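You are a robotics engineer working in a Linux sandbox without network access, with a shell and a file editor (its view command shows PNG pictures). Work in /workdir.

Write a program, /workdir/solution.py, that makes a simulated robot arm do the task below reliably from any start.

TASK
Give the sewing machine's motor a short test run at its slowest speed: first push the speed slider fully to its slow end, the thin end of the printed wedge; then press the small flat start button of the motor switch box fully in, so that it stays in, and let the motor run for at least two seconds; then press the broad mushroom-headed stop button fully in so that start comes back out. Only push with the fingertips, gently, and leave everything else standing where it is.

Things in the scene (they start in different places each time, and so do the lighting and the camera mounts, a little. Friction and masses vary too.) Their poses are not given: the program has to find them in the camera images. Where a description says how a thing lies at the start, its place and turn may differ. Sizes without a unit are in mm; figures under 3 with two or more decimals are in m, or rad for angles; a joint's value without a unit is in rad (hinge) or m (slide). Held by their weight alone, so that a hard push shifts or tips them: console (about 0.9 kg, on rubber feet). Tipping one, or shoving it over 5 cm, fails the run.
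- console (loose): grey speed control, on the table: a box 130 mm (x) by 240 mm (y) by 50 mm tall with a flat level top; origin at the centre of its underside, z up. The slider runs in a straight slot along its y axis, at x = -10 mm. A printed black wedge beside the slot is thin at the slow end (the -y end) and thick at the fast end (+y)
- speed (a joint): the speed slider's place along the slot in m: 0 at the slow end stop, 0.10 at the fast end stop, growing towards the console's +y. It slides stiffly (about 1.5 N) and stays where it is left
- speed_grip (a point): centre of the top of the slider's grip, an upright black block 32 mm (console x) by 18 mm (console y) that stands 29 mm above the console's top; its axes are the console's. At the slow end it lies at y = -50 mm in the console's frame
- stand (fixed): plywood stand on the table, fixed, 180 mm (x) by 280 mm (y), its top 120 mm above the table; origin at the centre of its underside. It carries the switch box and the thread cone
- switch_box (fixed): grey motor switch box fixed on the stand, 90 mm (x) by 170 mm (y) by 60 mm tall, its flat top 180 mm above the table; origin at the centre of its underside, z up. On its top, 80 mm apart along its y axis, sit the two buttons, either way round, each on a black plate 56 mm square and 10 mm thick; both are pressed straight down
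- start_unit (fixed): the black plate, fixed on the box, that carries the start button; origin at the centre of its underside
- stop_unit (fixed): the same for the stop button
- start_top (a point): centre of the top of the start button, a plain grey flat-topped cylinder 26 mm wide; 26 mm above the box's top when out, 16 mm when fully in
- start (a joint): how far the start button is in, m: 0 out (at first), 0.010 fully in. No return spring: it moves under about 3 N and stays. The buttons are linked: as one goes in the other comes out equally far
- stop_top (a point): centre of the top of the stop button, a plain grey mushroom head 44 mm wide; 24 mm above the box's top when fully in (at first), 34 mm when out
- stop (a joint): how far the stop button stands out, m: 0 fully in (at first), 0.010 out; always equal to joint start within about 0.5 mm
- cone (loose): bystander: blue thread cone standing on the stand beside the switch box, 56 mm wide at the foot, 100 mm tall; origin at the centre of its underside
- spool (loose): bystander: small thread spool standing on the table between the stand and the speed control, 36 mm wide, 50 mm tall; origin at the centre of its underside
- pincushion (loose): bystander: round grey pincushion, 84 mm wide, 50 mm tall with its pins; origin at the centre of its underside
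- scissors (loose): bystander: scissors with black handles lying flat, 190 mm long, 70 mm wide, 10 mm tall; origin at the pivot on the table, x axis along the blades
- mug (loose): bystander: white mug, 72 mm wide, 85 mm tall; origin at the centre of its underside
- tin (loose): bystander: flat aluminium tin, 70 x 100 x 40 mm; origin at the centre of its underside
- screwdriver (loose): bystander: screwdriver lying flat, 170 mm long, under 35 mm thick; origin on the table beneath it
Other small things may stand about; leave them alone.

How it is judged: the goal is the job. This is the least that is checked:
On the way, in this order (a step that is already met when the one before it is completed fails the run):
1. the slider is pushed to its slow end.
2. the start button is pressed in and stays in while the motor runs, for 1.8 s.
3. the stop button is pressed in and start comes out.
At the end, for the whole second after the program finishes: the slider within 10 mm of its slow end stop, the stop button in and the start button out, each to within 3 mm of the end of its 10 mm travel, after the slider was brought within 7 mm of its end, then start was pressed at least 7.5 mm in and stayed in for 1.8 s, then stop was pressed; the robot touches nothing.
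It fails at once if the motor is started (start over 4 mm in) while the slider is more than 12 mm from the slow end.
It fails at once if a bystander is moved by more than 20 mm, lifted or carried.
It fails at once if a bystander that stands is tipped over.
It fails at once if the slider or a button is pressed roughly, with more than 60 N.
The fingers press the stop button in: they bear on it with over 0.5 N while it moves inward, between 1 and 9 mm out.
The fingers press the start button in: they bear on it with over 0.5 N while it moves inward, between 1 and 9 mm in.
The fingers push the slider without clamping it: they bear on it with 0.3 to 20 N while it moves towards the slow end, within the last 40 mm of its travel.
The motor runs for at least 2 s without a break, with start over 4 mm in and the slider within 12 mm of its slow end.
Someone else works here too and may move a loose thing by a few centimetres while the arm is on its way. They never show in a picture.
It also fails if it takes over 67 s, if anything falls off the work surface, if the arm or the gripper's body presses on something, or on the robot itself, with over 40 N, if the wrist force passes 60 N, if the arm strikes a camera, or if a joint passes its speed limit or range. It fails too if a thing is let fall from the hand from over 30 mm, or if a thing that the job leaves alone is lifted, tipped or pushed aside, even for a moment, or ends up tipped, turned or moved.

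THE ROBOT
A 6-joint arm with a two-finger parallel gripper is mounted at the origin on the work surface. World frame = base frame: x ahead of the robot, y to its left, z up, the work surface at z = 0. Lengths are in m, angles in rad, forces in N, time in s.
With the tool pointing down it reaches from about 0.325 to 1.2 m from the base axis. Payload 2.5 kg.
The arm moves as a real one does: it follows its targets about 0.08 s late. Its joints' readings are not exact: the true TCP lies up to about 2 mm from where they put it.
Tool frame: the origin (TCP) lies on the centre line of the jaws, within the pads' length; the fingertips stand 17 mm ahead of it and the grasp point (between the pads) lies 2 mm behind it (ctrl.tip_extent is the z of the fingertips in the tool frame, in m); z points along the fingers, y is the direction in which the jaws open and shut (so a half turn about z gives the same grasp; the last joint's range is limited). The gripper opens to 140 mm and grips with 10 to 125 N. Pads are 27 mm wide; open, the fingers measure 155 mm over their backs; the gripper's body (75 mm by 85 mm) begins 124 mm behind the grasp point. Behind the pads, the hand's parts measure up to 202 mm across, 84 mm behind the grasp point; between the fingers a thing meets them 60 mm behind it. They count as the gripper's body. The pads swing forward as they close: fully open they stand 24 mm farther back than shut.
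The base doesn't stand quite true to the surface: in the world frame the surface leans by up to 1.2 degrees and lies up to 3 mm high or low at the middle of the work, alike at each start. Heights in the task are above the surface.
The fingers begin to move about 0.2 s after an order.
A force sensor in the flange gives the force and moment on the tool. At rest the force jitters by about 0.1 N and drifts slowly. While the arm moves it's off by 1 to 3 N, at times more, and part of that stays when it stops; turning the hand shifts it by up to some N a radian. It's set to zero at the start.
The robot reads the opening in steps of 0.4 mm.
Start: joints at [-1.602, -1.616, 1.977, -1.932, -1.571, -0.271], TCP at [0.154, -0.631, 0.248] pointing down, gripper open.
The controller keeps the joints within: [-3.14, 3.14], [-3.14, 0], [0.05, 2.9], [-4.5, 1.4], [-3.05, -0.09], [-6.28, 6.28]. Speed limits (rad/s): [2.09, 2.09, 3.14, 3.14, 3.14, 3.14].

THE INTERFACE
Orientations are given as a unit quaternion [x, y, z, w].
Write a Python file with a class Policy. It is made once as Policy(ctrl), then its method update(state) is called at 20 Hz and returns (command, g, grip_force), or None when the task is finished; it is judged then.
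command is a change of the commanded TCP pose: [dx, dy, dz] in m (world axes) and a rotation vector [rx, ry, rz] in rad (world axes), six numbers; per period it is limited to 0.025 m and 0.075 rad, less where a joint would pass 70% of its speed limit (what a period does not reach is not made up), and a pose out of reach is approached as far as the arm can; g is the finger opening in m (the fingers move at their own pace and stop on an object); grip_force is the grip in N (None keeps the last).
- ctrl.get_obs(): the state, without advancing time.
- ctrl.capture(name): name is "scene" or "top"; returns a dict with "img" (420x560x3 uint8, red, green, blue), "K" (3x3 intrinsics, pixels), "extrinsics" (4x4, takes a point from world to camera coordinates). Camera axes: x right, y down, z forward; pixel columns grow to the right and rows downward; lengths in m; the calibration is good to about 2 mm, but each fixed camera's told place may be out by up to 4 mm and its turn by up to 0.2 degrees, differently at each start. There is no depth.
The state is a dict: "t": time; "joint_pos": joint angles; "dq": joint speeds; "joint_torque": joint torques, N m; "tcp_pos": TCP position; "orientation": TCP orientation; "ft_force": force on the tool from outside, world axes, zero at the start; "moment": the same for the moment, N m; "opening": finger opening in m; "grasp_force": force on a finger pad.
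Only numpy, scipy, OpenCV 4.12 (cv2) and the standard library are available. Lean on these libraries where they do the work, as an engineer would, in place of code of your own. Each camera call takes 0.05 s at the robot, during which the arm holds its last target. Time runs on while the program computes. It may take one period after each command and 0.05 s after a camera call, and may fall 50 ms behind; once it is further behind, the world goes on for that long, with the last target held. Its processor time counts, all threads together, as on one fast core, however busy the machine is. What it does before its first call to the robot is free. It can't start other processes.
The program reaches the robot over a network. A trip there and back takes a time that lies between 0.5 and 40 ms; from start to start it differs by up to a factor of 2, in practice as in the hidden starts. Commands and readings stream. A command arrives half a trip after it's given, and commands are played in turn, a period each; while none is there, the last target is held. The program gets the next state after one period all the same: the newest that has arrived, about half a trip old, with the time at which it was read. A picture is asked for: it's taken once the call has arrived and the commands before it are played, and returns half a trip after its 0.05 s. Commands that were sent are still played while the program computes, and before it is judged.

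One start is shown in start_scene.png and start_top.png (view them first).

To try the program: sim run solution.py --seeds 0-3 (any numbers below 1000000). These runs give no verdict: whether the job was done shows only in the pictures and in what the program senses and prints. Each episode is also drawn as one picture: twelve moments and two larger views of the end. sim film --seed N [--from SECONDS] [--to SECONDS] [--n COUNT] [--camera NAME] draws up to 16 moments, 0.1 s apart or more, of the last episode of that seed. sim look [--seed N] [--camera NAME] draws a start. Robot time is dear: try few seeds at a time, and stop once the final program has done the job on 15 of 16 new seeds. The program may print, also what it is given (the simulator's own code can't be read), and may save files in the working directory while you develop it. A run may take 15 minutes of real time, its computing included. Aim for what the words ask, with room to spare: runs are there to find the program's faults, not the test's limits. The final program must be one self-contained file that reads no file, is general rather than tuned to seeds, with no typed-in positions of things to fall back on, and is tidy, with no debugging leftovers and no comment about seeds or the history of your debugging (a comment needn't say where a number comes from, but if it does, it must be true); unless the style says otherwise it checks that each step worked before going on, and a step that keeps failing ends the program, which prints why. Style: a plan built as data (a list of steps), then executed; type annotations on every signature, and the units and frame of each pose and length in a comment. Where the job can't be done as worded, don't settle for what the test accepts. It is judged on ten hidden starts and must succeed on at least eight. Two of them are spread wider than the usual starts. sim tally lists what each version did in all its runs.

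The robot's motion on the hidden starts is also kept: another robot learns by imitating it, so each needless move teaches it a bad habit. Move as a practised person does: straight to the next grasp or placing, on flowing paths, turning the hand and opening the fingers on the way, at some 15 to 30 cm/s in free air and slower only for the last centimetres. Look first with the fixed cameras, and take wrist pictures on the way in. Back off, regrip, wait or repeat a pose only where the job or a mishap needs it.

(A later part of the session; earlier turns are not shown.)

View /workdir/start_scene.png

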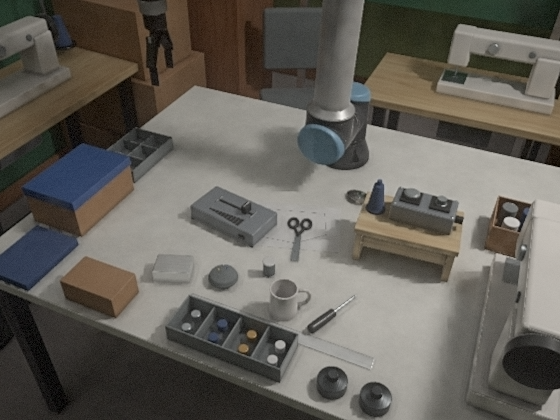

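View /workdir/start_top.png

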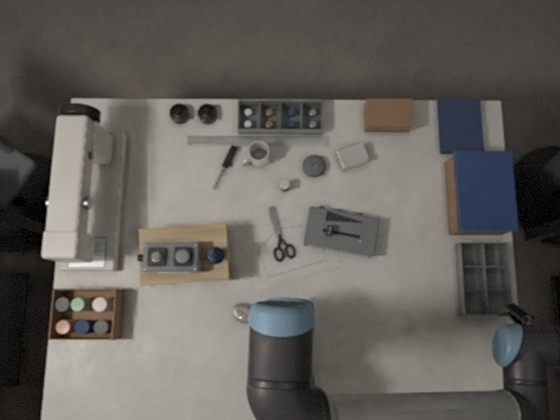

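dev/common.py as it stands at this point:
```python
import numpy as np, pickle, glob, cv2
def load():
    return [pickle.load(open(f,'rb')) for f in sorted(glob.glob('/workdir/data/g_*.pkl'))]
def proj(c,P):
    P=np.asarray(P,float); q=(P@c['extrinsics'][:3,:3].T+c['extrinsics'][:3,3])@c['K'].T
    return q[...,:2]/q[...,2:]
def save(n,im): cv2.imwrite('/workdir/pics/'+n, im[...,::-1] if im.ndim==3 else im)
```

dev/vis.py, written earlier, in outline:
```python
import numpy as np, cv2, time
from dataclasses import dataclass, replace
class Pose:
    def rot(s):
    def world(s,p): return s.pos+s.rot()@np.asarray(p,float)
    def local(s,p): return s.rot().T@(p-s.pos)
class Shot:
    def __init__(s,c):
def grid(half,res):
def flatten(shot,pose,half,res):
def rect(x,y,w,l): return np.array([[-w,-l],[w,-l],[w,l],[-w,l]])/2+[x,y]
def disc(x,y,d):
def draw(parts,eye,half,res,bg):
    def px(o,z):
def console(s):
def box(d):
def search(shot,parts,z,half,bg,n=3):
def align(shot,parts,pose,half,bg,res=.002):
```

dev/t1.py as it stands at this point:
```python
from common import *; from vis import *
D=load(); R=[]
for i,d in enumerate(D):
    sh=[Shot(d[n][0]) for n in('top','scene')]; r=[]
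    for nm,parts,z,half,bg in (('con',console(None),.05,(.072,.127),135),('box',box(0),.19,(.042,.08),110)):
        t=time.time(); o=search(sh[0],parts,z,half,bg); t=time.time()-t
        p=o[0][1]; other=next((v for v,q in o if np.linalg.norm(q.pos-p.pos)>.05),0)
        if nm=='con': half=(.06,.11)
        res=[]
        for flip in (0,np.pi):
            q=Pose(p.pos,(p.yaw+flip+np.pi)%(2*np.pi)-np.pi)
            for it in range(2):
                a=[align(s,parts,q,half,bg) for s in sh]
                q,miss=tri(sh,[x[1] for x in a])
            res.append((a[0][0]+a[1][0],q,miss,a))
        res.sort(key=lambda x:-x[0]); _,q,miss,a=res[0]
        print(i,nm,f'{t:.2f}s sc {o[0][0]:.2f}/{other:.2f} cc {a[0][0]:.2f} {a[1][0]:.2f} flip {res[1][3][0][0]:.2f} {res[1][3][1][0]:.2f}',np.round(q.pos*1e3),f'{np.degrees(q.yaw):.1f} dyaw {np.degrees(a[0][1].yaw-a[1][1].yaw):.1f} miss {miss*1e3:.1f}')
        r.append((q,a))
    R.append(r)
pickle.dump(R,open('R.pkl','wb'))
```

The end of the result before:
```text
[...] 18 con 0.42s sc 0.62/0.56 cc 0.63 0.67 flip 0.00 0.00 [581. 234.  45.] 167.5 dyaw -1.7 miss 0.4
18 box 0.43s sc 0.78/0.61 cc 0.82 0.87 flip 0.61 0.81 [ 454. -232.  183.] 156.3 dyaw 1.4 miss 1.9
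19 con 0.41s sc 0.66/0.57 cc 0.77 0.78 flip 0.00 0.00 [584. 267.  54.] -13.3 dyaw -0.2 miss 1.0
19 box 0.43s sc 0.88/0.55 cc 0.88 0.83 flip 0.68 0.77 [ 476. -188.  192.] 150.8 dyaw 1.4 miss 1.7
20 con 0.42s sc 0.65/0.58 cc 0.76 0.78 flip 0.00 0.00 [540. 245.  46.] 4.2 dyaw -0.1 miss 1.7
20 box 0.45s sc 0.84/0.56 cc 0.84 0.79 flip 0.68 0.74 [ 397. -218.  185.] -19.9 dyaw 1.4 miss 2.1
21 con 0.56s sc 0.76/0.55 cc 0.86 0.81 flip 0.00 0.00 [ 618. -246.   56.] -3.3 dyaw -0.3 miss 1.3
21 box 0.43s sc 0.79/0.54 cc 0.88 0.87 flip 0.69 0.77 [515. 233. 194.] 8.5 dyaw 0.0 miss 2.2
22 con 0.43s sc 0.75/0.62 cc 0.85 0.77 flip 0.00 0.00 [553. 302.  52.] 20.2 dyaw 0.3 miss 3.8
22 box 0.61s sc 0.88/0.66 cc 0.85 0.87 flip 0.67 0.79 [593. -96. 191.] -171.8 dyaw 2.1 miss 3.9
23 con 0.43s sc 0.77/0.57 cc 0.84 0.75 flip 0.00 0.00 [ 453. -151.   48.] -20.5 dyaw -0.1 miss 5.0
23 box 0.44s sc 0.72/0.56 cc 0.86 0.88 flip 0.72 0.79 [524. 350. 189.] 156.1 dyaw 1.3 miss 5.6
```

```bash
cd /workdir/dev; cat > t2.py <<'E'
from common import *; from vis import *
D=load(); R=pickle.load(open('R.pkl','rb'))
def n8(f): return np.clip((np.exp(f)-10)*1.7,0,255).astype(np.uint8)
rows=[]
for ids in ([0,2,4,7,8,10,17,21],[1,3,6,13,19,20,22,12]):
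  for k,n in enumerate(('top','scene')):
    rows.append(np.hstack([n8(flatten(Shot(D[i][n][0]),R[i][0][0],(.085,.14),.001)) for i in ids]))
save('z.png',np.vstack(rows))
E
python3 t2.py
```

View /workdir/pics/z.png

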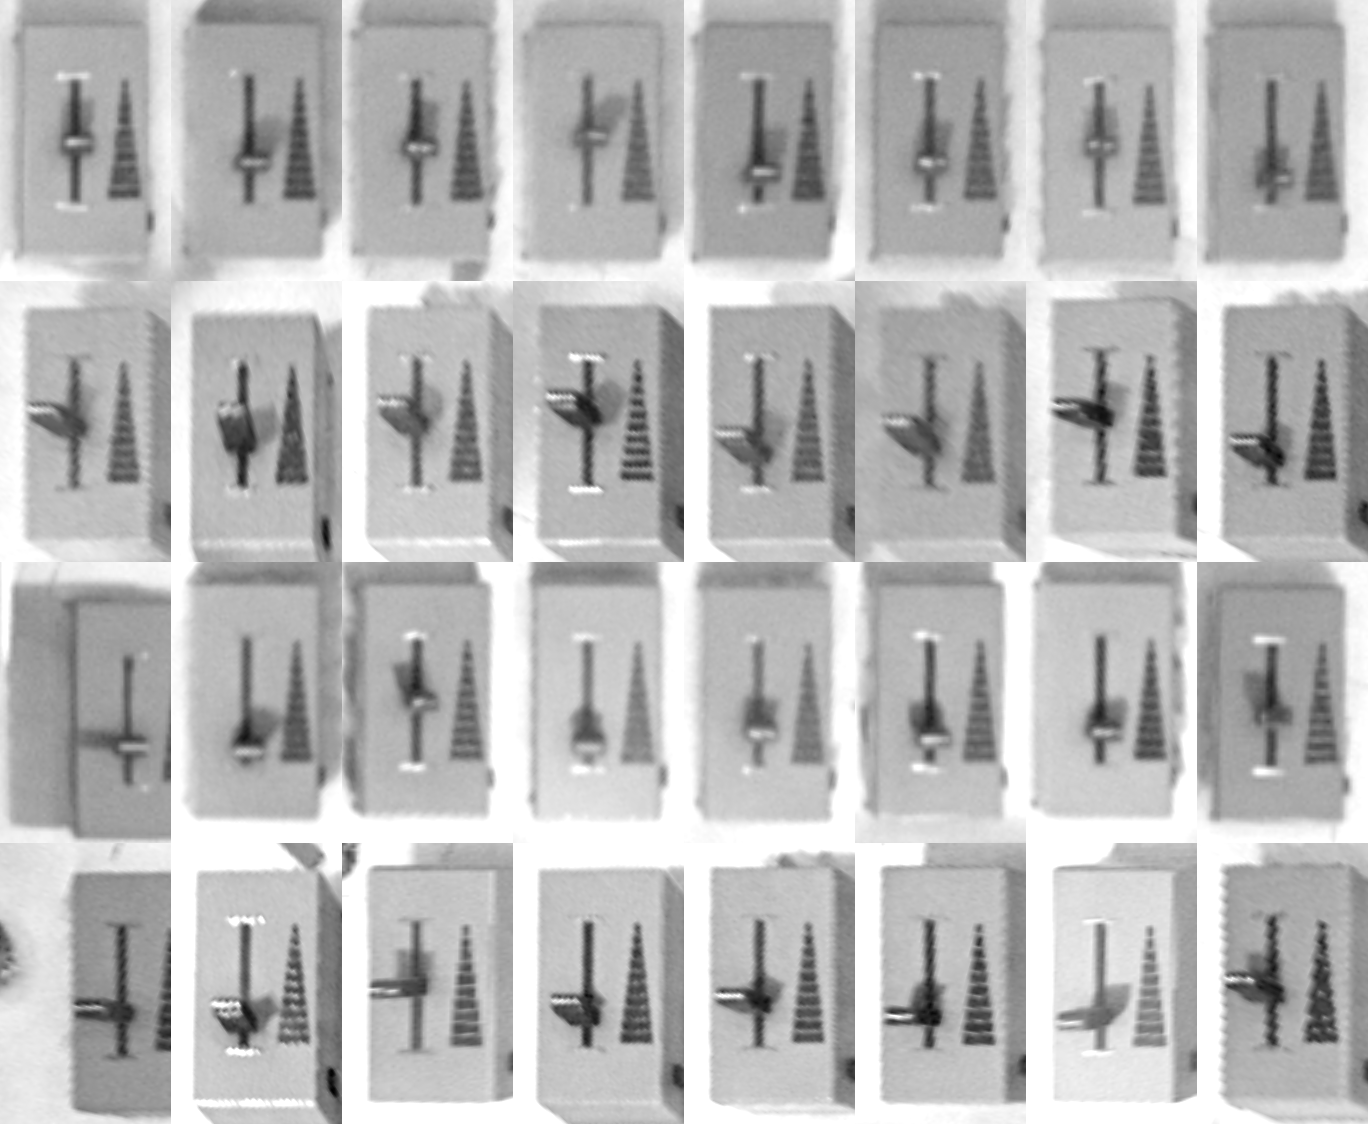

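```bash
cd /workdir/dev; cat >> vis.py <<'E'
def console(s):
    p=[(rect(0,0,.13,.24),-.045,0,100,80),(rect(-.01,0,.008,.128),0,0,40,40),
       (np.array([[.022,.06],[.054,.06],[.039,-.062],[.037,-.062]]),0,0,50,50)]
    if s is not None:
        p.append((rect(-.01,s-.05,.032,.018),0,.029,45,40)); p.append((rect(-.01,s-.05,.03,.003),.029,.029,150,150))
    else: p.append((rect(-.01,.02,.03,.06),0,0,80,80)); p.append(p[1])
    return p
def search(shot,parts,z,half,bg,n=3):
    res=.004; R=(.72,.72)
    t0=draw(parts,np.array([0,0,100.]),half,res,bg); G,_=grid(R,res); out=[]
    k=(np.array(t0.shape[::-1])-1)/2
    for yaw in np.radians(np.arange(-90,90,10)):
        c=Pose(np.array([.55,0,z]),yaw); flat=flatten(shot,c,R,res)
        for t,turn in((t0,0),(t0[::-1,::-1].copy(),np.pi)):
            _,v,_,l=cv2.minMaxLoc(cv2.matchTemplate(flat,t,cv2.TM_CCOEFF_NORMED))
            out.append((v,Pose(c.world([*(G@[*(l+k),1])[:2],0]),yaw+turn)))
    out.sort(key=lambda a:-a[0]); return out
E
sed -i 's/(.072,.127)/(.06,.11)/' t1.py; python3 t1.py
cat > t3.py <<'E'
from common import *; from vis import *
D=load(); R=pickle.load(open('R.pkl','rb'))
def n8(f): return np.clip((np.exp(f)-10)*1.7,0,255).astype(np.uint8)
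o=[]
for j in (0,1):
  for k,n in enumerate(('top','scene')):
    im=n8(np.mean([flatten(Shot(D[i][n][0]),R[i][j][1][k][1],(.085,.14),.0005) for i in range(24)],0))
    im[::40,::4]=255; im[::4,10::40]=255
    o.append(im)
save('z.png',np.hstack(o))
E
python3 t3.py
```

View /workdir/pics/z.png

```text
0 con 0.20s sc 0.83/0.59 cc 0.89 0.84 flip 0.00 0.65 [ 458. -295.   59.] -1.3 dyaw -0.2 miss 1.4
0 box 0.12s sc 0.77/0.62 cc 0.86 0.80 flip 0.67 0.73 [565. 167. 198.] -22.0 dyaw 0.6 miss 1.8
1 con 0.15s sc 0.80/0.60 cc 0.84 0.88 flip 0.00 0.00 [429. 181.  42.] -1.0 dyaw 0.1 miss 5.3
1 box 0.11s sc 0.72/0.60 cc 0.83 0.87 flip 0.65 0.82 [ 412. -316.  181.] -166.1 dyaw 1.6 miss 5.9
2 con 0.10s sc 0.81/0.61 cc 0.92 0.87 flip 0.00 0.00 [ 413. -287.   48.] -44.1 dyaw -0.6 miss 5.4
2 box 0.10s sc 0.74/0.58 cc 0.85 0.74 flip 0.68 0.67 [594. 169. 190.] 143.5 dyaw 0.9 miss 3.6
3 con 0.12s sc 0.83/0.58 cc 0.85 0.78 flip 0.00 0.00 [609. 133.  49.] -38.8 dyaw -0.4 miss 1.5
3 box 0.11s sc 0.78/0.60 cc 0.82 0.79 flip 0.60 0.72 [ 419. -273.  186.] -21.7 dyaw 1.6 miss 1.7
4 con 0.09s sc 0.83/0.63 cc 0.89 0.85 flip 0.38 0.27 [ 521. -179.   49.] -17.5 dyaw -0.5 miss 0.4
4 box 0.10s sc 0.61/0.57 cc 0.79 0.86 flip 0.69 0.79 [580. 357. 191.] 164.1 dyaw 1.2 miss 1.8
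5 con 0.12s sc 0.72/0.61 cc 0.78 0.84 flip 0.00 0.00 [537. 203.  50.] -16.6 dyaw -0.3 miss 1.2
5 box 0.13s sc 0.71/0.59 cc 0.82 0.81 flip 0.66 0.74 [ 533. -284.  188.] -2.9 dyaw 0.3 miss 2.1
6 con 0.12s sc 0.76/0.59 cc 0.80 0.83 flip 0.00 0.00 [467. 188.  50.] 19.0 dyaw 0.4 miss 4.1
6 box 0.13s sc 0.79/0.55 cc 0.84 0.87 flip 0.63 0.80 [ 476. -272.  191.] -6.2 dyaw 0.9 miss 2.5
7 con 0.11s sc 0.81/0.69 cc 0.86 0.75 flip 0.00 0.29 [ 547. -261.   46.] -7.9 dyaw 0.1 miss 0.2
7 box 0.10s sc 0.80/0.59 cc 0.82 0.80 flip 0.64 0.73 [495. 239. 184.] 169.3 dyaw 1.4 miss 0.3
8 con 0.11s sc 0.85/0.58 cc 0.90 0.87 flip 0.00 0.00 [ 597. -318.   47.] -6.8 dyaw -0.0 miss 0.1
8 box 0.12s sc 0.67/0.59 cc 0.79 0.83 flip 0.62 0.75 [552. 244. 184.] 3.5 dyaw 1.4 miss 0.2
9 con 0.10s sc 0.71/0.60 cc 0.78 0.87 flip 0.00 0.00 [619. 301.  54.] 13.3 dyaw -0.1 miss 3.7
9 box 0.10s sc 0.77/0.57 cc 0.84 0.91 flip 0.64 0.84 [ 554. -107.  191.] -184.0 dyaw 1.3 miss 3.3
10 con 0.12s sc 0.86/0.59 cc 0.89 0.85 flip 0.00 0.00 [ 338. -333.   42.] -11.5 dyaw -0.7 miss 1.2
10 box 0.12s sc 0.76/0.55 cc 0.85 0.81 flip 0.66 0.73 [629. 112. 185.] 142.8 dyaw 1.4 miss 2.0
11 con 0.12s sc 0.80/0.63 cc 0.86 0.87 flip 0.00 0.00 [405. 332.  43.] 1.6 dyaw 0.2 miss 1.9
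11 box 0.13s sc 0.72/0.66 cc 0.87 0.88 flip 0.71 0.81 [ 597. -148.  186.] 5.2 dyaw 0.4 miss 0.7
12 con 0.10s sc 0.80/0.63 cc 0.82 0.85 flip 0.00 0.00 [ 446. -125.   46.] -0.1 dyaw -0.3 miss 1.9
12 box 0.10s sc 0.64/0.59 cc 0.80 0.84 flip 0.72 0.77 [309. 346. 185.] -175.2 dyaw 2.4 miss 1.4
13 con 0.11s sc 0.75/0.59 cc 0.84 0.88 flip 0.00 0.00 [609. 296.  53.] -34.6 dyaw -0.7 miss 0.4
13 box 0.13s sc 0.76/0.59 cc 0.85 0.88 flip 0.69 0.82 [ 474. -142.  190.] -23.4 dyaw -0.2 miss 1.8
14 con 0.10s sc 0.71/0.61 cc 0.79 0.87 flip 0.00 0.00 [639. 305.  48.] 3.9 dyaw 0.0 miss 0.1
14 box 0.10s sc 0.74/0.60 cc 0.87 0.86 flip 0.66 0.78 [ 571. -132.  186.] 5.8 dyaw 1.0 miss 0.4
15 con 0.11s sc 0.80/0.62 cc 0.82 0.84 flip 0.63 0.34 [ 515. -184.   45.] -1.2 dyaw 0.1 miss 0.2
15 box 0.11s sc 0.63/0.55 cc 0.82 0.90 flip 0.75 0.80 [490. 388. 184.] 173.2 dyaw 1.6 miss 0.8
16 con 0.11s sc 0.75/0.62 cc 0.82 0.80 flip 0.00 0.00 [522. 312.  42.] 17.4 dyaw 0.5 miss 6.7
16 box 0.12s sc 0.78/0.57 cc 0.88 0.89 flip 0.67 0.81 [ 548. -183.  182.] -7.3 dyaw 0.5 miss 6.3
17 con 0.08s sc 0.84/0.63 cc 0.90 0.81 flip 0.00 0.25 [ 465. -243.   41.] 6.6 dyaw -0.1 miss 6.5
17 box 0.09s sc 0.77/0.61 cc 0.88 0.86 flip 0.69 0.79 [480. 264. 182.] -7.6 dyaw 0.9 miss 5.3
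18 con 0.11s sc 0.72/0.58 cc 0.78 0.86 flip 0.00 0.00 [551. 227.  44.] -12.7 dyaw -0.4 miss 1.3
18 box 0.11s sc 0.78/0.61 cc 0.82 0.87 flip 0.61 0.81 [ 454. -232.  183.] 156.3 dyaw 1.4 miss 1.9
19 con 0.09s sc 0.79/0.60 cc 0.85 0.86 flip 0.00 0.00 [584. 267.  54.] -13.2 dyaw -0.1 miss 0.9
19 box 0.10s sc 0.85/0.55 cc 0.88 0.83 flip 0.68 0.77 [ 476. -188.  192.] 150.8 dyaw 1.4 miss 1.7
20 con 0.11s sc 0.75/0.59 cc 0.84 0.86 flip 0.00 0.00 [540. 245.  46.] 4.3 dyaw -0.1 miss 1.6
20 box 0.11s sc 0.80/0.56 cc 0.84 0.79 flip 0.68 0.74 [ 397. -218.  185.] -19.9 dyaw 1.4 miss 2.0
21 con 0.11s sc 0.86/0.59 cc 0.93 0.88 flip 0.00 0.00 [ 618. -245.   56.] -3.4 dyaw -0.4 miss 1.3
21 box 0.12s sc 0.77/0.55 cc 0.88 0.87 flip 0.69 0.77 [515. 233. 194.] 8.5 dyaw 0.0 miss 2.2
22 con 0.09s sc 0.88/0.67 cc 0.91 0.84 flip 0.00 0.00 [553. 302.  52.] 20.1 dyaw 0.1 miss 3.6
22 box 0.09s sc 0.88/0.65 cc 0.85 0.87 flip 0.67 0.79 [593. -96. 191.] -171.8 dyaw 2.1 miss 3.9
23 con 0.11s sc 0.86/0.62 cc 0.89 0.83 flip 0.00 0.00 [ 454. -151.   49.] -20.6 dyaw -0.3 miss 4.9
23 box 0.11s sc 0.72/0.54 cc 0.86 0.88 flip 0.72 0.79 [524. 350. 189.] 156.1 dyaw 1.3 miss 5.6
```

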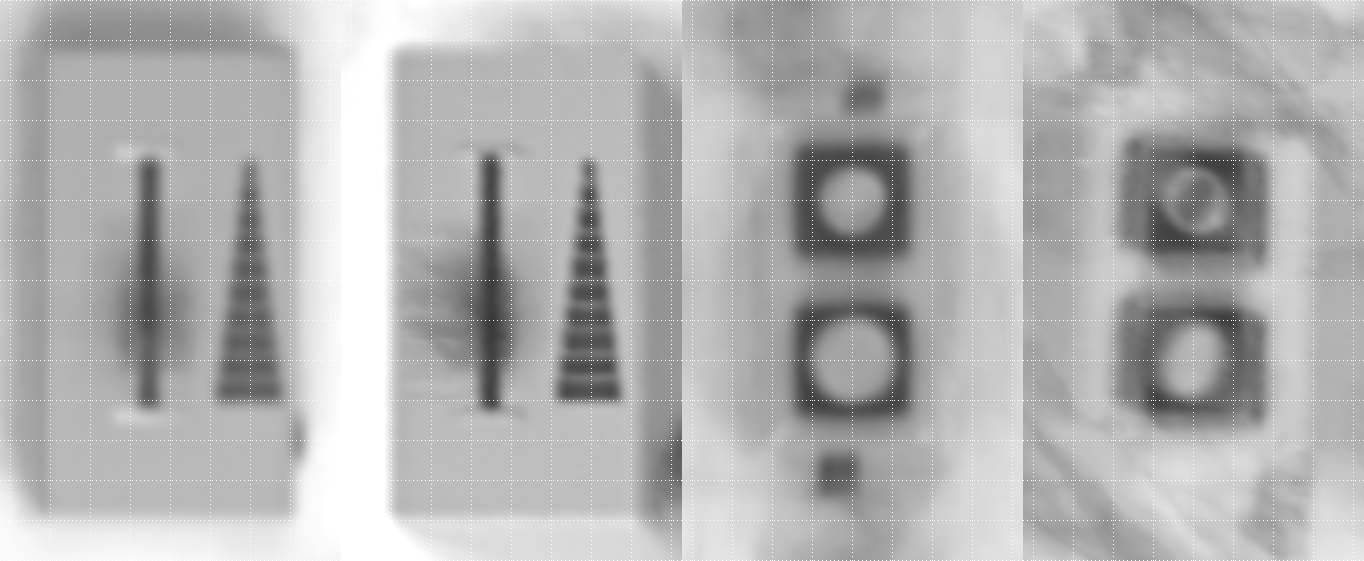

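```bash
cd /workdir; cat > solution.py <<'E'
"""Test-run the sewing machine: slider to its slow end, press start, let it run, press stop.

The console and the switch box are found by fitting drawings of them to the two fixed cameras'
pictures. All pushing is done with the shut fingertips and ends on the wrist force.

Units: m, rad, N, s. "World" is the robot's base frame. A thing's "face frame" has the thing's own
axes and its origin at the centre of the level face that is matched in the pictures: the console's
top, or the tops of the two button plates (there +y points from start to stop).
"""
from __future__ import annotations

from collections import Counter
from dataclasses import dataclass
from typing import Any, Callable, Generator, Iterable, NamedTuple, Sequence

import cv2
import numpy as np
from scipy.interpolate import BSpline
from scipy.spatial.transform import Rotation

cv2.setNumThreads(1)

Array = np.ndarray
Motion = Generator[Array, None, None]  # yields one change of the TCP pose per period (m, rad; world axes)

PERIOD = 0.05  # s
UP = np.array([0.0, 0.0, 1.0])  # world

# The things (m, in their face frames).
SLOT_X = -0.010
SLOW_END_Y = -0.050  # centre of the grip at the slow end stop
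SLIDER_TRAVEL = 0.100
GRIP_SIZE = (0.032, 0.018, 0.029)
BUTTON_TRAVEL = 0.010
START_IN = (0.0, -0.040, 0.006)  # centre of the button's top when fully in
STOP_IN = (0.0, 0.040, 0.014)
STAND_RADIUS = 0.23  # about the switch box: takes in the stand, the cone and half a hand
STAND_CLEARANCE = 0.255  # world z of the fingertips that clears the cone

# The robot.
PAD_HALF_WIDTH = 0.0135  # m, along tool x
GRIP_FORCE = 20.0  # N
MIN_REACH = 0.40  # m from the base axis that paths keep
FREE_SPEED = 0.28  # m/s
ACCELERATION = 0.7  # m/s^2

# The job.
HOVER = 0.025  # m between the fingertips and a control before going in
PUSH_HEIGHT = 0.015  # m, fingertips above the console's top
PUSH_GAP = 0.014  # m between the fingers and the grip on coming down
PUSH_SPEED = 0.06  # m/s
PRESS_SPEED = 0.05  # m/s
CREEP_SPEED = 0.012  # m/s, where an end stop may be met
SLIDER_STOP_FORCE = 4.0  # N
BUTTON_STOP_FORCE = 9.0  # N
COLLISION_FORCE = 15.0  # N
RUN_TIME = 2.2  # s from start being fully in to the first move towards stop
MAX_TRIES = 3


class StepFailed(Exception):
    """A step did not do what it should; the message says why."""


# ------------------------------------------------------------------ geometry

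@dataclass(frozen=True)
class Pose:
    """A level frame in the world."""
    pos: Array  # m, world
    yaw: float  # rad about world z

    @property
    def axes(self) -> Array:
        """Columns: the frame's axes in the world."""
        c, s = np.cos(self.yaw), np.sin(self.yaw)
        return np.array([[c, -s, 0.0], [s, c, 0.0], [0.0, 0.0, 1.0]])

    def to_world(self, point: Sequence[float]) -> Array:
        """A point of this frame (m) in the world (m)."""
        return self.pos + self.axes @ point

    def to_local(self, point: Array) -> Array:
        """A point of the world (m) in this frame (m)."""
        return self.axes.T @ (point - self.pos)


def wrap(angle: float, period: float = 2 * np.pi) -> float:
    """The smallest angle (rad) equal to `angle` up to whole periods."""
    return (angle + period / 2) % period - period / 2


# ------------------------------------------------------------------ what the things look like

class Prism(NamedTuple):
    """An upright convex solid, or a print if it has no height."""
    outline: Array  # (n, 2) m, face frame
    bottom: float  # m, face frame
    top: float  # m, face frame
    top_grey: int
    side_grey: int = 0


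def rectangle(x: float, y: float, size_x: float, size_y: float) -> Array:
    """Outline about the centre (x, y); m, face frame."""
    return np.array([[-1, -1], [1, -1], [1, 1], [-1, 1]]) * [size_x / 2, size_y / 2] + [x, y]


def circle(x: float, y: float, diameter: float) -> Array:
    """Outline about the centre (x, y); m, face frame."""
    angles = np.linspace(0, 2 * np.pi, 24, endpoint=False)
    return np.c_[np.cos(angles), np.sin(angles)] * diameter / 2 + [x, y]


def console_prisms(speed: float) -> list[Prism]:
    """The console's slot, wedge and grip, with the slider `speed` m from its slow end."""
    wedge = np.array([[0.023, 0.059], [0.057, 0.059], [0.041, -0.062], [0.039, -0.062]])
    y, height = SLOW_END_Y + speed, GRIP_SIZE[2]
    return [Prism(rectangle(SLOT_X, 0, 0.008, 0.126), 0, 0, 40),
            Prism(wedge, 0, 0, 50),
            Prism(rectangle(SLOT_X, y, *GRIP_SIZE[:2]), 0, height, 45, 40),
            Prism(rectangle(SLOT_X, y, 0.030, 0.003), height, height, 150)]


def switch_box_prisms(start: float) -> list[Prism]:
    """The two plates and buttons, with the start button `start` m in."""
    start_top, stop_top = START_IN[2] + BUTTON_TRAVEL - start, STOP_IN[2] + start
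    return [Prism(rectangle(*START_IN[:2], 0.056, 0.056), -0.010, 0, 40, 30),
            Prism(rectangle(*STOP_IN[:2], 0.056, 0.056), -0.010, 0, 40, 30),
            Prism(circle(*START_IN[:2], 0.032), 0, 0.004, 70, 60),
            Prism(circle(*START_IN[:2], 0.026), 0.004, start_top, 105, 70),
            Prism(circle(*STOP_IN[:2], 0.044), stop_top - 0.008, stop_top, 105, 70)]


@dataclass(frozen=True)
class Model:
    """A thing with one sliding joint, as the cameras see it."""
    name: str
    height: float  # m, of its face above the work surface
    half_size: tuple[float, float]  # m, face frame: the patch that is matched
    prisms: Callable[[float], list[Prism]]  # from the joint's value, m
    joint_values: Array  # m, the values to choose from
    usual_joint: float  # m, the value drawn while searching


CONSOLE = Model("console", 0.050, (0.060, 0.100), console_prisms, np.linspace(0, SLIDER_TRAVEL, 51), 0.07)
SWITCH_BOX = Model("switch box", 0.190, (0.042, 0.080), switch_box_prisms, np.linspace(0, BUTTON_TRAVEL, 11), 0.0)


# ------------------------------------------------------------------ vision

FINE, COARSE = 0.002, 0.004  # m per pixel of a flattened picture
FACE_GREY = 100
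MIN_MATCH = 0.6  # correlation below which a thing counts as not seen


def log_grey(grey: Array) -> Array:
    """Brightness on a scale on which the strength of the light is only an offset."""
    return np.log(grey.astype(np.float32) + 10)


def pixel_grid(half_size: Sequence[float], step: float) -> tuple[Array, tuple[int, int]]:
    """Pixel-to-metre matrix and (columns, rows) of a patch centred on a frame's origin; sizes in m."""
    nx, ny = (round(half / step) for half in half_size)
    return np.array([[step, 0, -nx * step], [0, step, -ny * step], [0, 0, 1]]), (2 * nx + 1, 2 * ny + 1)


class View:
    """One calibrated picture."""

    def __init__(self, capture: dict[str, Array]) -> None:
        extrinsics = capture["extrinsics"]
        self.image = log_grey(cv2.cvtColor(capture["img"], cv2.COLOR_RGB2GRAY))
        self.projection = capture["K"] @ extrinsics[:3]
        self.eye = -extrinsics[:3, :3].T @ extrinsics[:3, 3]  # m, world

    def flatten(self, pose: Pose, half_size: Sequence[float], step: float) -> Array:
        """The picture laid on the xy plane of `pose`; sizes in m."""
        to_metres, size = pixel_grid(half_size, step)
        plane = np.vstack([np.c_[pose.axes[:, :2], pose.pos], [0, 0, 1]])
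        return cv2.warpPerspective(self.image, self.projection @ plane @ to_metres, size,
                                   flags=cv2.INTER_LINEAR | cv2.WARP_INVERSE_MAP, borderMode=cv2.BORDER_REPLICATE)


def draw(model: Model, joint: float, eye: Array, step: float) -> Array:
    """What `View.flatten` should give for the model seen from `eye` (m, face frame); joint and step in m."""
    oversample, shift = 4, 4
    to_metres, size = pixel_grid(model.half_size, step)
    canvas = np.full((size[1] * oversample, size[0] * oversample), FACE_GREY, np.uint8)

    def pixels(outline: Array, z: float) -> Array:
        on_face = eye[:2] + (outline - eye[:2]) * eye[2] / (eye[2] - z)
        exact = ((on_face - to_metres[:2, 2]) / step + 0.5) * oversample - 0.5
        return np.round(exact * 2 ** shift).astype(np.int32)

    for prism in model.prisms(joint):
        lid = pixels(prism.outline, prism.top)
        if prism.top > prism.bottom:
            body = cv2.convexHull(np.vstack([lid, pixels(prism.outline, prism.bottom)]))
            cv2.fillConvexPoly(canvas, body, prism.side_grey, shift=shift)
        cv2.fillConvexPoly(canvas, lid, prism.top_grey, shift=shift)
    return cv2.GaussianBlur(log_grey(cv2.resize(canvas, size, interpolation=cv2.INTER_AREA)), (0, 0), FINE / step)


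def best_place(view: View, template: Array, around: Pose, reach: float) -> tuple[float, Pose]:
    """Correlation and pose of a coarse template's best shift in the square `reach` m about `around`."""
    scores = cv2.matchTemplate(view.flatten(around, (reach, reach), COARSE), template, cv2.TM_CCOEFF_NORMED)
    _, score, _, peak = cv2.minMaxLoc(scores)
    shift = (np.array(peak) - (np.array(scores.shape[::-1]) - 1) / 2) * COARSE
    return score, Pose(around.to_world([*shift, 0.0]), around.yaw)


def align(view: View, model: Model, joint: float, pose: Pose) -> tuple[float, Pose]:
    """Correlation and refined pose, at the same height, of a thing roughly at `pose`; joint in m."""
    window = np.add(model.half_size, 0.03)
    template_grid, window_grid = pixel_grid(model.half_size, FINE)[0], pixel_grid(window, FINE)[0]
    warp = (np.linalg.inv(window_grid) @ template_grid)[:2].astype(np.float32)
    try:
        score, warp = cv2.findTransformECC(
            draw(model, joint, pose.to_local(view.eye), FINE), view.flatten(pose, window, FINE), warp,
            cv2.MOTION_EUCLIDEAN, (cv2.TERM_CRITERIA_COUNT | cv2.TERM_CRITERIA_EPS, 25, 1e-4), None, 3)
    except cv2.error:
        return 0.0, pose
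    move = window_grid @ np.vstack([warp, [0, 0, 1]]) @ np.linalg.inv(template_grid)
    return score, Pose(pose.to_world([*move[:2, 2], 0.0]), pose.yaw + np.arctan2(move[1, 0], move[0, 0]))


def read_joint(model: Model, sightings: Iterable[tuple[View, Pose]]) -> float:
    """The joint value (m) whose drawing best fits the views, each with the thing's pose as seen in it."""
    scores = np.zeros(len(model.joint_values))
    for view, pose in sightings:
        seen, eye = view.flatten(pose, model.half_size, FINE), pose.to_local(view.eye)
        scores += [np.corrcoef(seen.ravel(), draw(model, value, eye, FINE).ravel())[0, 1]
                   for value in model.joint_values]
    return float(model.joint_values[scores.argmax()])


def fuse(sightings: Sequence[tuple[View, Pose]], height: float) -> Pose:
    """The pose that best agrees with each camera's line of sight and the expected world z `height` (m)."""
    height_weight = 1.5
    rows, values = [height_weight * UP], [height_weight * height]
    for view, pose in sightings:
        ray = (pose.pos - view.eye) / np.linalg.norm(pose.pos - view.eye)
        across = np.eye(3) - np.outer(ray, ray)
        rows.extend(across)
        values.extend(across @ view.eye)
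    position = np.linalg.lstsq(np.array(rows), np.array(values), rcond=None)[0]
    return Pose(position, float(np.angle(sum(np.exp(1j * pose.yaw) for _, pose in sightings))))


@dataclass
class Thing:
    """What is known of one thing."""
    model: Model
    pose: Pose  # its face frame in the world
    joint: float  # m
    seen_at: dict[str, Pose]  # its face frame as each camera has it, calibration error and all

    @classmethod
    def find(cls, model: Model, views: dict[str, View]) -> Thing:
        """Search the top picture in every direction, and keep the candidate that fits both pictures best."""
        middle, reach = np.array([0.55, 0.0, model.height]), 0.72  # m, world: covers the work area
        template = draw(model, model.usual_joint, 100 * UP, COARSE)
        candidates = [best_place(views["top"], template, Pose(middle, yaw), reach)
                      for yaw in np.radians(np.arange(-180, 180, 10))]
        candidates.sort(key=lambda candidate: -candidate[0])
        guesses = [Pose(pose.pos, pose.yaw + turn) for _, pose in candidates[:5] for turn in (0, np.pi)]
        fits = max(([align(view, model, model.usual_joint, guess) for view in views.values()] for guess in guesses),
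                   key=lambda fit: sum(score for score, _ in fit))
        sightings = [(view, pose) for view, (_, pose) in zip(views.values(), fits)]
        joint = read_joint(model, sightings)
        scores, poses = zip(*(align(view, model, joint, pose) for view, pose in sightings))
        if min(scores) < MIN_MATCH:
            raise StepFailed(f"the {model.name} is not to be seen (match {min(scores):.2f})")
        return cls(model, fuse(list(zip(views.values(), poses)), model.height), joint, dict(zip(views, poses)))

    def look_again(self, camera: str, view: View, joint: float) -> Pose:
        """The face frame as `camera` has it now, near where it was; `joint` (m) is the value expected."""
        before = self.seen_at[camera]
        template = draw(self.model, joint, before.to_local(view.eye), COARSE)
        _, rough = max((best_place(view, template, Pose(before.pos, before.yaw + turn), 0.18)
                        for turn in np.radians(np.arange(-24, 25, 8))), key=lambda candidate: candidate[0])
        score, pose = align(view, self.model, joint, rough)
        if score < MIN_MATCH:
            raise StepFailed(f"the {self.model.name} is lost from sight (match {score:.2f})")
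        return pose

    def follow(self, camera: str, view: View) -> float:
        """Take over any move since `camera` last saw the thing, and return its length (m)."""
        before, now = self.seen_at[camera], self.look_again(camera, view, self.joint)
        shift, turn = now.pos - before.pos, now.yaw - before.yaw
        self.pose = Pose(self.pose.pos + shift, self.pose.yaw + turn)
        self.seen_at = {name: Pose(pose.pos + shift, pose.yaw + turn) for name, pose in self.seen_at.items()}
        return float(np.linalg.norm(shift))


# ------------------------------------------------------------------ motion

def smooth_path(corners: Sequence[Array]) -> Array:
    """Close-set points of a curve from the first corner to the last that rounds the others; m, world."""
    degree = min(3, len(corners) - 1)
    knots = np.r_[np.zeros(degree), np.linspace(0, 1, len(corners) - degree + 1), np.ones(degree)]
    return BSpline(knots, np.array(corners), degree)(np.linspace(0, 1, 300))


def pace(path: Array, top_speed: float, first_speed: float, last_speed: float) -> Array:
    """One point per period along `path` (m, world), within the speeds (m/s) and the acceleration limit."""
    steps = np.diff(path, axis=0)
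    lengths = np.maximum(np.linalg.norm(steps, axis=1), 1e-9)
    bends = np.linalg.norm(np.diff(steps / lengths[:, None], axis=0), axis=1) / lengths[1:]  # 1/m
    limits = np.r_[first_speed, np.minimum(top_speed, np.sqrt(ACCELERATION / (bends + 1e-9))), last_speed]
    along = np.r_[0, np.cumsum(lengths)]
    speeds = np.sqrt((limits ** 2 + 2 * ACCELERATION * np.abs(along[:, None] - along)).min(axis=1))
    times = np.r_[0, np.cumsum(2 * lengths / (speeds[1:] + speeds[:-1]))]
    ticks = np.linspace(0, times[-1], int(np.ceil(times[-1] / PERIOD)) + 1)[1:]
    return np.column_stack([np.interp(ticks, times, axis) for axis in path.T])


class Hand:
    """Moves the point between the shut fingertips, with the tool pointing straight down."""

    def __init__(self, state: dict[str, Any], tip_extent: float) -> None:
        self.state = state
        self.tip_extent = tip_extent  # m, tool z
        self.target = self.tip  # m, world: where the fingertips were last sent
        tool_x = Rotation.from_quat(state["orientation"]).apply([1.0, 0.0, 0.0])
        self.heading = float(np.arctan2(tool_x[1], tool_x[0]))  # rad, world: the commanded tool x
        self.speed = 0.0  # m/s at the end of the last move

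    @property
    def tip(self) -> Array:
        """Where the fingertips are; m, world."""
        return self.state["tcp_pos"] - self.tip_extent * UP

    @property
    def force(self) -> Array:
        """The wrist force; N, world axes."""
        return np.array(self.state["ft_force"])

    def send(self, point: Array, turn: float = 0.0) -> Array:
        """The command that takes the fingertips to `point` (m, world) and turns the hand by `turn` (rad)."""
        command = np.r_[point - self.target, 0.0, 0.0, turn]
        self.target, self.heading = point, self.heading + turn
        return command

    def move(self, corners: Sequence[Array], turn: float = 0.0, top_speed: float = FREE_SPEED,
             last_speed: float = 0.0) -> Motion:
        """Flow past `corners` (m, world) to the last, turning by `turn` (rad); speeds in m/s."""
        points = pace(smooth_path([self.target, *corners]), top_speed, self.speed, last_speed)
        turns = turn * np.diff((1 - np.cos(np.linspace(0, np.pi, len(points) + 1))) / 2)
        rest, self.speed = self.force, 0.0
        for point, part in zip(points, turns):
            yield self.send(point, part)
            if np.linalg.norm(self.force - rest) > COLLISION_FORCE:
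                yield self.send(self.tip)
                raise StepFailed("the hand met something on its way")
        self.speed = last_speed

    def push(self, direction: Array, end: Array, doubt: float, top_speed: float, stop_force: float,
             rest: Array) -> Motion:
        """Push along `direction` (unit, world) until `stop_force` (N) more than `rest` (N, world) resists.

        The end stop is expected with the fingertips within `doubt` (m) of `end` (m, world); there they creep.
        """
        speed, self.speed = self.speed, 0.0
        while (rest - self.force) @ direction < stop_force:
            left = (end - self.target) @ direction
            if left < -2 * doubt:
                raise StepFailed("no end stop was felt")
            braking = np.sqrt(CREEP_SPEED ** 2 + ACCELERATION * max(left - doubt - speed * PERIOD, 0.0))
            speed = min(top_speed, braking, speed + ACCELERATION * PERIOD)
            yield self.send(self.target + speed * PERIOD * direction)
        early = (end - self.tip) @ direction
        yield self.send(self.target + ((self.tip - self.target) @ direction - 0.001) * direction)
        if early > 2 * doubt:
            raise StepFailed(f"the fingers were stopped {early * 1000:.0f} mm early")


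# ------------------------------------------------------------------ the job

class Job:
    """The actions that the plan is made of."""

    console: Thing
    box: Thing

    def __init__(self, ctrl: Any) -> None:
        self.ctrl = ctrl
        self.hand = Hand(ctrl.get_obs(), ctrl.tip_extent)
        self.started_at = 0.0  # s

    def look(self, camera: str) -> View:
        return View(self.ctrl.capture(camera))

    def travel(self, goal: Array, turn: float = 0.0) -> Motion:
        """Arc to `goal` (m, world), over the stand and round the robot's base, turning by `turn` (rad)."""
        here = self.hand.target
        count = 2 + int(np.linalg.norm(goal - here) / 0.06)
        line = np.linspace(here, goal, count + 2)[1:-1]
        radii = np.linalg.norm(line[:, :2], axis=1, keepdims=True)
        line[:, :2] *= np.maximum(1.0, MIN_REACH / radii)
        over_stand = np.linalg.norm(line[:, :2] - self.box.pose.pos[:2], axis=1) < STAND_RADIUS
        line[:, 2] = np.maximum(line[:, 2], np.where(over_stand, STAND_CLEARANCE, 0.13))
        yield from self.hand.move([here + 0.03 * UP, *line, goal + 0.03 * UP, goal], turn)

    def beside_grip(self, speed: float, gap: float, height: float) -> Array:
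        """Fingertips (m, world) `gap` from the fast side of the grip at `speed`, `height` above the console (m)."""
        y = SLOW_END_Y + speed + GRIP_SIZE[1] / 2 + gap + PAD_HALF_WIDTH
        return self.console.pose.to_world([SLOT_X, y, height])

    def turn_to_slot(self) -> float:
        """The least turn (rad) that lays tool x along the slot."""
        return wrap(self.console.pose.yaw + np.pi / 2 - self.hand.heading, np.pi)

    def survey(self) -> None:
        views = {camera: self.look(camera) for camera in ("top", "scene")}
        self.console, self.box = Thing.find(CONSOLE, views), Thing.find(SWITCH_BOX, views)

    def reach_slider(self) -> Motion:
        yield from self.travel(self.beside_grip(self.console.joint, PUSH_GAP, GRIP_SIZE[2] + HOVER),
                               self.turn_to_slot())

    def push_slider(self) -> Motion:
        hand, speed = self.hand, self.console.joint
        self.console.follow("scene", self.look("scene"))
        above, down = (self.beside_grip(speed, PUSH_GAP, z) for z in (GRIP_SIZE[2] + HOVER / 2, PUSH_HEIGHT))
        yield from hand.move([above, down, down, self.beside_grip(speed, PUSH_GAP / 2, PUSH_HEIGHT)],
                             self.turn_to_slot(), 0.15, PUSH_SPEED)
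        yield from hand.push(-self.console.pose.axes[:, 1], self.beside_grip(0, 0, PUSH_HEIGHT), 0.007,
                             PUSH_SPEED, SLIDER_STOP_FORCE, hand.force)

    def reach_button(self, button: Sequence[float]) -> Motion:
        yield from self.travel(self.box.pose.to_world(button) + (BUTTON_TRAVEL + HOVER) * UP)

    def check_slider(self) -> None:
        view = self.look("scene")
        self.console.joint = read_joint(CONSOLE, [(view, self.console.look_again("scene", view, 0.0))])
        print("slider", self.console.joint)

    def press(self, button: Sequence[float]) -> Motion:
        yield from self.hand.push(-UP, self.box.pose.to_world(button), 0.006, PRESS_SPEED, BUTTON_STOP_FORCE,
                                  self.hand.force)
        self.started_at = self.hand.state["t"]

    def check_buttons(self, start: float) -> None:
        view = self.look("scene")
        print("start", read_joint(SWITCH_BOX, [(view, self.box.seen_at["scene"])]), start)

    def let_run(self) -> Motion:
        while self.hand.state["t"] < self.started_at + RUN_TIME:
            yield np.zeros(6)

    def withdraw(self) -> Motion:
        yield from self.hand.move([self.hand.target + 0.06 * UP])


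@dataclass(frozen=True)
class Step:
    name: str
    action: Callable[..., Motion | None]
    arguments: tuple[Any, ...] = ()


PLAN = [
    Step("survey", Job.survey),
    Step("reach slider", Job.reach_slider),
    Step("push slider", Job.push_slider),
    Step("reach start", Job.reach_button, (START_IN,)),
    Step("check slider", Job.check_slider),
    Step("press start", Job.press, (START_IN,)),
    Step("reach stop", Job.reach_button, (STOP_IN,)),
    Step("check running", Job.check_buttons, (BUTTON_TRAVEL,)),
    Step("let run", Job.let_run),
    Step("press stop", Job.press, (STOP_IN,)),
    Step("withdraw", Job.withdraw),
    Step("check stopped", Job.check_buttons, (0.0,)),
]


def execute(plan: Sequence[Step], job: Job) -> Motion:
    for step in plan:
        job.step = step.name
        try:
            yield from step.action(job, *step.arguments) or ()
        except StepFailed as failure:
            print(step.name, failure)
            yield from job.withdraw()
            return


class Policy:
    def __init__(self, ctrl: Any) -> None:
        self.job = Job(ctrl)
        self.commands = execute(PLAN, self.job)

    def update(self, state: dict[str, Any]) -> tuple[Array, float, float] | None:
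        self.job.hand.state = state
        command = next(self.commands, None)
        return None if command is None else (command, 0.0, GRIP_FORCE)
E
cat > dev/hook.py <<'E'

import pickle as _pk, time as _tm
_P=Policy
class _C:
    def __init__(s,c,log): s.c=c; s.log=log; s.tip_extent=c.tip_extent
    def get_obs(s): return s.c.get_obs()
    def capture(s,n):
        r=s.c.capture(n); s.log['caps'].append((n,len(s.log['rows']),r)); return r
class Policy(_P):
    def __init__(s,ctrl):
        s.log={'caps':[],'rows':[]}; super().__init__(_C(ctrl,s.log))
    def update(s,st):
        r=super().update(st)
        f=s.commands.gi_frame
        s.log['rows'].append((f.f_locals['step'].name if f else 'end',dict(st),s.job.hand.target.copy()))
        if r is None:
            for k in('console','box'):
                t=getattr(s.job,k,None)
                if t: s.log[k]=(t.pose.pos,t.pose.yaw,t.joint,{n:(p.pos,p.yaw) for n,p in t.seen_at.items()})
            n=_tm.time_ns()%10**13
            s.log['final']={c:s.job.ctrl.c.capture(c) for c in('top','scene')}
            _pk.dump(s.log,open(f'/workdir/data/r_{n}.pkl','wb')); print('log',n)
        return r
E
cat > dev/t4.py <<'E'
import sys; sys.path.insert(0,'/workdir')
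from common import *; from solution import *; import time
D=load(); rows=[]; Z=[]
for i,d in enumerate(D):
    v={n:View(d[n][0]) for n in('top','scene')}; t=time.time()
    c,b=Thing.find(CONSOLE,v),Thing.find(SWITCH_BOX,v); t=time.time()-t
    t1=time.time(); m=c.look_again('scene',View(d['scene'][1]),c.joint); t1=time.time()-t1
    print(i,f'{t:.2f} {t1:.3f}',np.round(c.pose.pos*1e3),round(np.degrees(c.pose.yaw)),'s',round(c.joint,3),[round(read_joint(CONSOLE,[(v[n],c.seen_at[n])]),3) for n in v],np.round(b.pose.pos*1e3),round(np.degrees(b.pose.yaw)),[round(read_joint(SWITCH_BOX,[(v[n],b.seen_at[n])]),3) for n in v], np.round((m.pos-c.seen_at['scene'].pos)*1e3,1))
    for th in (c,b):
        p=fuse([(v[n],th.seen_at[n]) for n in v],th.model.height).pos; Z.append([*p[:2],1,p[2]-th.model.height])
Z=np.array(Z); print(np.linalg.lstsq(Z[:,:3],Z[:,3])[0])
E
cd dev; python3 t4.py
```

```text
0 0.57 0.004 [ 456. -299.   52.] -1 s 0.062 [0.06, 0.062] [564. 167. 192.] -22 [0.003, 0.001] [-0.   0.2  0. ]
1 0.34 0.004 [430. 182.  48.] -1 s 0.072 [0.072, 0.072] [ 414. -314.  188.] -166 [0.0, 0.0] [-0. -0.  0.]
2 0.38 0.004 [ 413. -285.   49.] -44 s 0.072 [0.072, 0.072] [594. 169. 190.] 144 [0.0, 0.0] [-0. -0.  0.]
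3 0.35 0.005 [611. 138.  49.] -39 s 0.078 [0.09, 0.08] [ 420. -272.  189.] -22 [0.0, 0.0] [0.1 0.1 0. ]
4 0.39 0.005 [ 521. -180.   50.] -17 s 0.062 [0.06, 0.06] [580. 357. 190.] 164 [0.004, 0.0] [-0.   0.1  0. ]
5 0.54 0.008 [536. 205.  50.] -17 s 0.07 [0.07, 0.07] [ 534. -284.  190.] -3 [0.0, 0.0] [-0.   0.1  0. ]
6 0.56 0.006 [467. 186.  50.] 19 s 0.054 [0.052, 0.054] [ 476. -272.  190.] -6 [0.0, 0.0] [-0.   0.2  0. ]
7 0.50 0.007 [ 548. -266.   50.] -7 s 0.066 [0.05, 0.064] [496. 239. 189.] 169 [0.0, 0.0] [-0.  0.  0.]
8 0.64 0.004 [ 597. -312.   49.] -7 s 0.076 [0.08, 0.08] [553. 244. 189.] 3 [0.004, 0.001] [-0.   0.1  0. ]
9 0.34 0.004 [618. 298.  51.] 14 s 0.068 [0.066, 0.066] [ 554. -107.  190.] 176 [0.0, 0.0] [ 0. -0.  0.]
10 0.65 0.006 [ 339. -327.   48.] -12 s 0.072 [0.074, 0.074] [630. 113. 189.] 143 [0.0, 0.0] [-0.  -0.1  0. ]
11 0.60 0.007 [406. 334.  49.] 2 s 0.074 [0.074, 0.074] [ 598. -147.  189.] 5 [0.003, 0.0] [0. 0. 0.]
12 0.71 0.008 [ 446. -126.   49.] 1 s 0.068 [0.062, 0.068] [310. 345. 189.] -175 [0.01, 0.0] [0.  0.3 0. ]
13 0.54 0.008 [609. 300.  50.] -35 s 0.074 [0.084, 0.076] [ 474. -142.  190.] -23 [0.0, 0.0] [-1.5 -2.1  0. ]
14 0.60 0.015 [639. 308.  49.] 4 s 0.076 [0.078, 0.078] [ 571. -131.  189.] 6 [0.0, 0.0] [0.  0.1 0. ]
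15 0.57 0.007 [ 515. -186.   49.] 0 s 0.056 [0.048, 0.054] [491. 387. 189.] 173 [0.008, 0.0] [-0.1 -0.2  0. ]
16 0.40 0.005 [521. 320.  49.] 17 s 0.078 [0.092, 0.08] [ 549. -181.  188.] -7 [0.001, 0.0] [-0.   0.1  0. ]
17 0.33 0.007 [ 467. -246.   48.] 8 s 0.064 [0.058, 0.062] [482. 264. 188.] -8 [0.002, 0.001] [-0.  -0.1  0. ]
18 0.37 0.004 [550. 219.  49.] -12 s 0.068 [0.066, 0.066] [ 456. -231.  189.] 156 [0.0, 0.0] [-0.  0.  0.]
19 0.32 0.004 [583. 268.  51.] -13 s 0.072 [0.072, 0.072] [ 476. -188.  190.] 151 [0.0, 0.0] [0.  0.1 0. ]
20 0.35 0.004 [539. 246.  49.] 4 s 0.08 [0.082, 0.08] [ 398. -217.  189.] -20 [0.0, 0.0] [ 0. -0.  0.]
21 0.32 0.004 [ 616. -242.   50.] -4 s 0.076 [0.088, 0.08] [514. 233. 191.] 8 [0.007, 0.0] [0.  0.1 0. ]
22 0.34 0.004 [552. 303.  50.] 20 s 0.076 [0.078, 0.076] [593. -97. 190.] -172 [0.0, 0.0] [-0.1  0.   0. ]
23 0.33 0.004 [ 453. -147.   49.] -21 s 0.076 [0.086, 0.08] [524. 350. 190.] 156 [0.001, 0.0] [0. 0. 0.]
[ 0.00386    -0.00015053 -0.00249741]
```

```bash
cd /workdir; python3 - <<'E'
s=open('solution.py').read()
s=s.replace('''def console_prisms(speed: float) -> list[Prism]:
    """The console's slot, wedge and grip, with the slider `speed` m from its slow end."""
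    wedge = np.array([[0.023, 0.059], [0.057, 0.059], [0.041, -0.062], [0.039, -0.062]])
    y, height = SLOW_END_Y + speed, GRIP_SIZE[2]
    return [Prism(rectangle(SLOT_X, 0, 0.008, 0.126), 0, 0, 40),
            Prism(wedge, 0, 0, 50),
''','''SLOT_AND_WEDGE = [Prism(rectangle(SLOT_X, 0, 0.008, 0.126), 0, 0, 40),
                  Prism(np.array([[0.023, 0.059], [0.057, 0.059], [0.041, -0.062], [0.039, -0.062]]), 0, 0, 50)]


def console_prisms(speed: float) -> list[Prism]:
    """The console's slot, wedge and grip, with the slider `speed` m from its slow end."""
    y, height = SLOW_END_Y + speed, GRIP_SIZE[2]
    return [*SLOT_AND_WEDGE,
''')
s=s.replace("    usual_joint: float  # m, the value drawn while searching","    sketch: list[Prism]  # what is looked for while the joint's value is unknown")
s=s.replace("51), 0.07)","51), SLOT_AND_WEDGE)").replace("11), 0.0)","11),\n                   switch_box_prisms(0.0))")
s=s.replace("def draw(model: Model, joint: float, eye","def draw(model: Model, joint: float | None, eye").replace("for prism in model.prisms(joint):","for prism in model.sketch if joint is None else model.prisms(joint):")
s=s.replace("model: Model, joint: float, pose","model: Model, joint: float | None, pose").replace("model.usual_joint","None")
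open('solution.py','w').write(s)
E
cd dev; python3 t4.py; cd ..; cat solution.py dev/hook.py > dev/run.py; sim run dev/run.py --seeds 0-1
```

```text
0 0.54 0.005 [ 456. -295.   52.] -1 s 0.056 [0.056, 0.056] [564. 167. 192.] -22 [0.003, 0.001] [-0.1  0.   0. ]
1 0.37 0.004 [430. 182.  48.] -1 s 0.072 [0.072, 0.072] [ 414. -314.  188.] -166 [0.0, 0.0] [-0. -0.  0.]
2 0.52 0.006 [ 413. -286.   49.] -44 s 0.074 [0.074, 0.074] [594. 169. 190.] 144 [0.0, 0.0] [0. 0. 0.]
3 0.58 0.007 [608. 133.  50.] -39 s 0.092 [0.092, 0.092] [ 420. -272.  189.] -22 [0.0, 0.0] [0. 0. 0.]
4 0.47 0.007 [ 521. -177.   50.] -17 s 0.056 [0.056, 0.056] [580. 357. 190.] 164 [0.004, 0.0] [-0.   0.1  0. ]
5 0.62 0.004 [536. 204.  50.] -16 s 0.072 [0.072, 0.072] [ 534. -284.  190.] -3 [0.0, 0.0] [-0.   0.1  0. ]
6 0.64 0.008 [466. 189.  50.] 19 s 0.05 [0.05, 0.05] [ 476. -272.  190.] -6 [0.0, 0.0] [0.  0.1 0. ]
7 0.45 0.005 [ 547. -259.   49.] -8 s 0.048 [0.048, 0.048] [496. 239. 189.] 169 [0.0, 0.0] [ 0.1 -0.   0. ]
8 0.42 0.005 [ 597. -316.   49.] -7 s 0.084 [0.084, 0.084] [553. 244. 189.] 3 [0.004, 0.001] [-0.1  0.1  0. ]
9 0.37 0.005 [617. 302.  51.] 13 s 0.062 [0.062, 0.062] [ 554. -107.  190.] 176 [0.0, 0.0] [ 0. -0.  0.]
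10 0.63 0.007 [ 339. -330.   48.] -11 s 0.076 [0.076, 0.076] [630. 113. 189.] 143 [0.0, 0.0] [-0.   0.1  0. ]
11 0.60 0.004 [406. 332.  49.] 2 s 0.076 [0.076, 0.076] [ 598. -147.  189.] 5 [0.003, 0.0] [0. 0. 0.]
12 0.67 0.007 [ 446. -123.   49.] 0 s 0.062 [0.06, 0.062] [310. 345. 189.] -175 [0.01, 0.0] [0.  0.1 0. ]
13 0.54 0.006 [608. 297.  50.] -34 s 0.084 [0.084, 0.084] [ 474. -142.  190.] -23 [0.0, 0.0] [0. 0. 0.]
14 0.63 0.006 [639. 305.  50.] 4 s 0.08 [0.08, 0.08] [ 571. -131.  189.] 6 [0.0, 0.0] [0.  0.1 0. ]
15 0.57 0.006 [ 514. -181.   49.] -1 s 0.046 [0.046, 0.046] [491. 387. 189.] 173 [0.008, 0.0] [-0.1 -0.   0. ]
16 0.57 0.006 [523. 311.  49.] 18 s 0.096 [0.096, 0.096] [ 549. -181.  188.] -7 [0.001, 0.0] [-0.   0.1  0. ]
17 0.48 0.006 [ 466. -241.   48.] 7 s 0.054 [0.054, 0.054] [482. 264. 188.] -8 [0.002, 0.001] [-0.  0.  0.]
18 0.66 0.007 [552. 228.  49.] -13 s 0.056 [0.056, 0.056] [ 456. -231.  189.] 156 [0.0, 0.0] [-0.  0.  0.]
19 0.59 0.008 [583. 268.  51.] -13 s 0.072 [0.072, 0.072] [ 476. -188.  190.] 151 [0.0, 0.0] [0.1 0.1 0. ]
20 0.61 0.006 [539. 245.  49.] 5 s 0.082 [0.084, 0.082] [ 398. -217.  189.] -20 [0.0, 0.0] [ 0. -0.  0.]
21 0.56 0.006 [ 617. -246.   51.] -3 s 0.088 [0.088, 0.088] [514. 233. 191.] 8 [0.007, 0.0] [0.  0.2 0. ]
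22 0.65 0.006 [552. 302.  50.] 20 s 0.078 [0.078, 0.078] [593. -97. 190.] -172 [0.0, 0.0] [-0.1  0.2  0. ]
23 0.56 0.006 [ 453. -151.   50.] -20 s 0.088 [0.088, 0.088] [524. 350. 190.] 156 [0.001, 0.0] [0.  0.1 0. ]
[ 4.41010841e-03 -4.04833171e-05 -2.74368942e-03]
seed 0: ran (12.37 s, 0.21 s of it while the program computed)
  peaks (forces smoothed over 0.04 s; joint_speed as a share of its limit): {'wrist_N': 22.17, 'joint_speed': 0.26}
  printed:
    slider 0.0
    reach stop the hand met something on its way
    log 7607202410239
seed 1: ran (14.78 s, 0.23 s of it while the program computed)
  peaks (forces smoothed over 0.04 s; joint_speed as a share of its limit): {'wrist_N': 34.75, 'joint_speed': 0.36}
  printed:
    slider 0.0
    reach stop the hand met something on its way
    log 7611438730227
seed 0 drawn, picture: /workdir/pics/film_28_0.png
seed 1 drawn, picture: /workdir/pics/film_28_1.png
2 run
```

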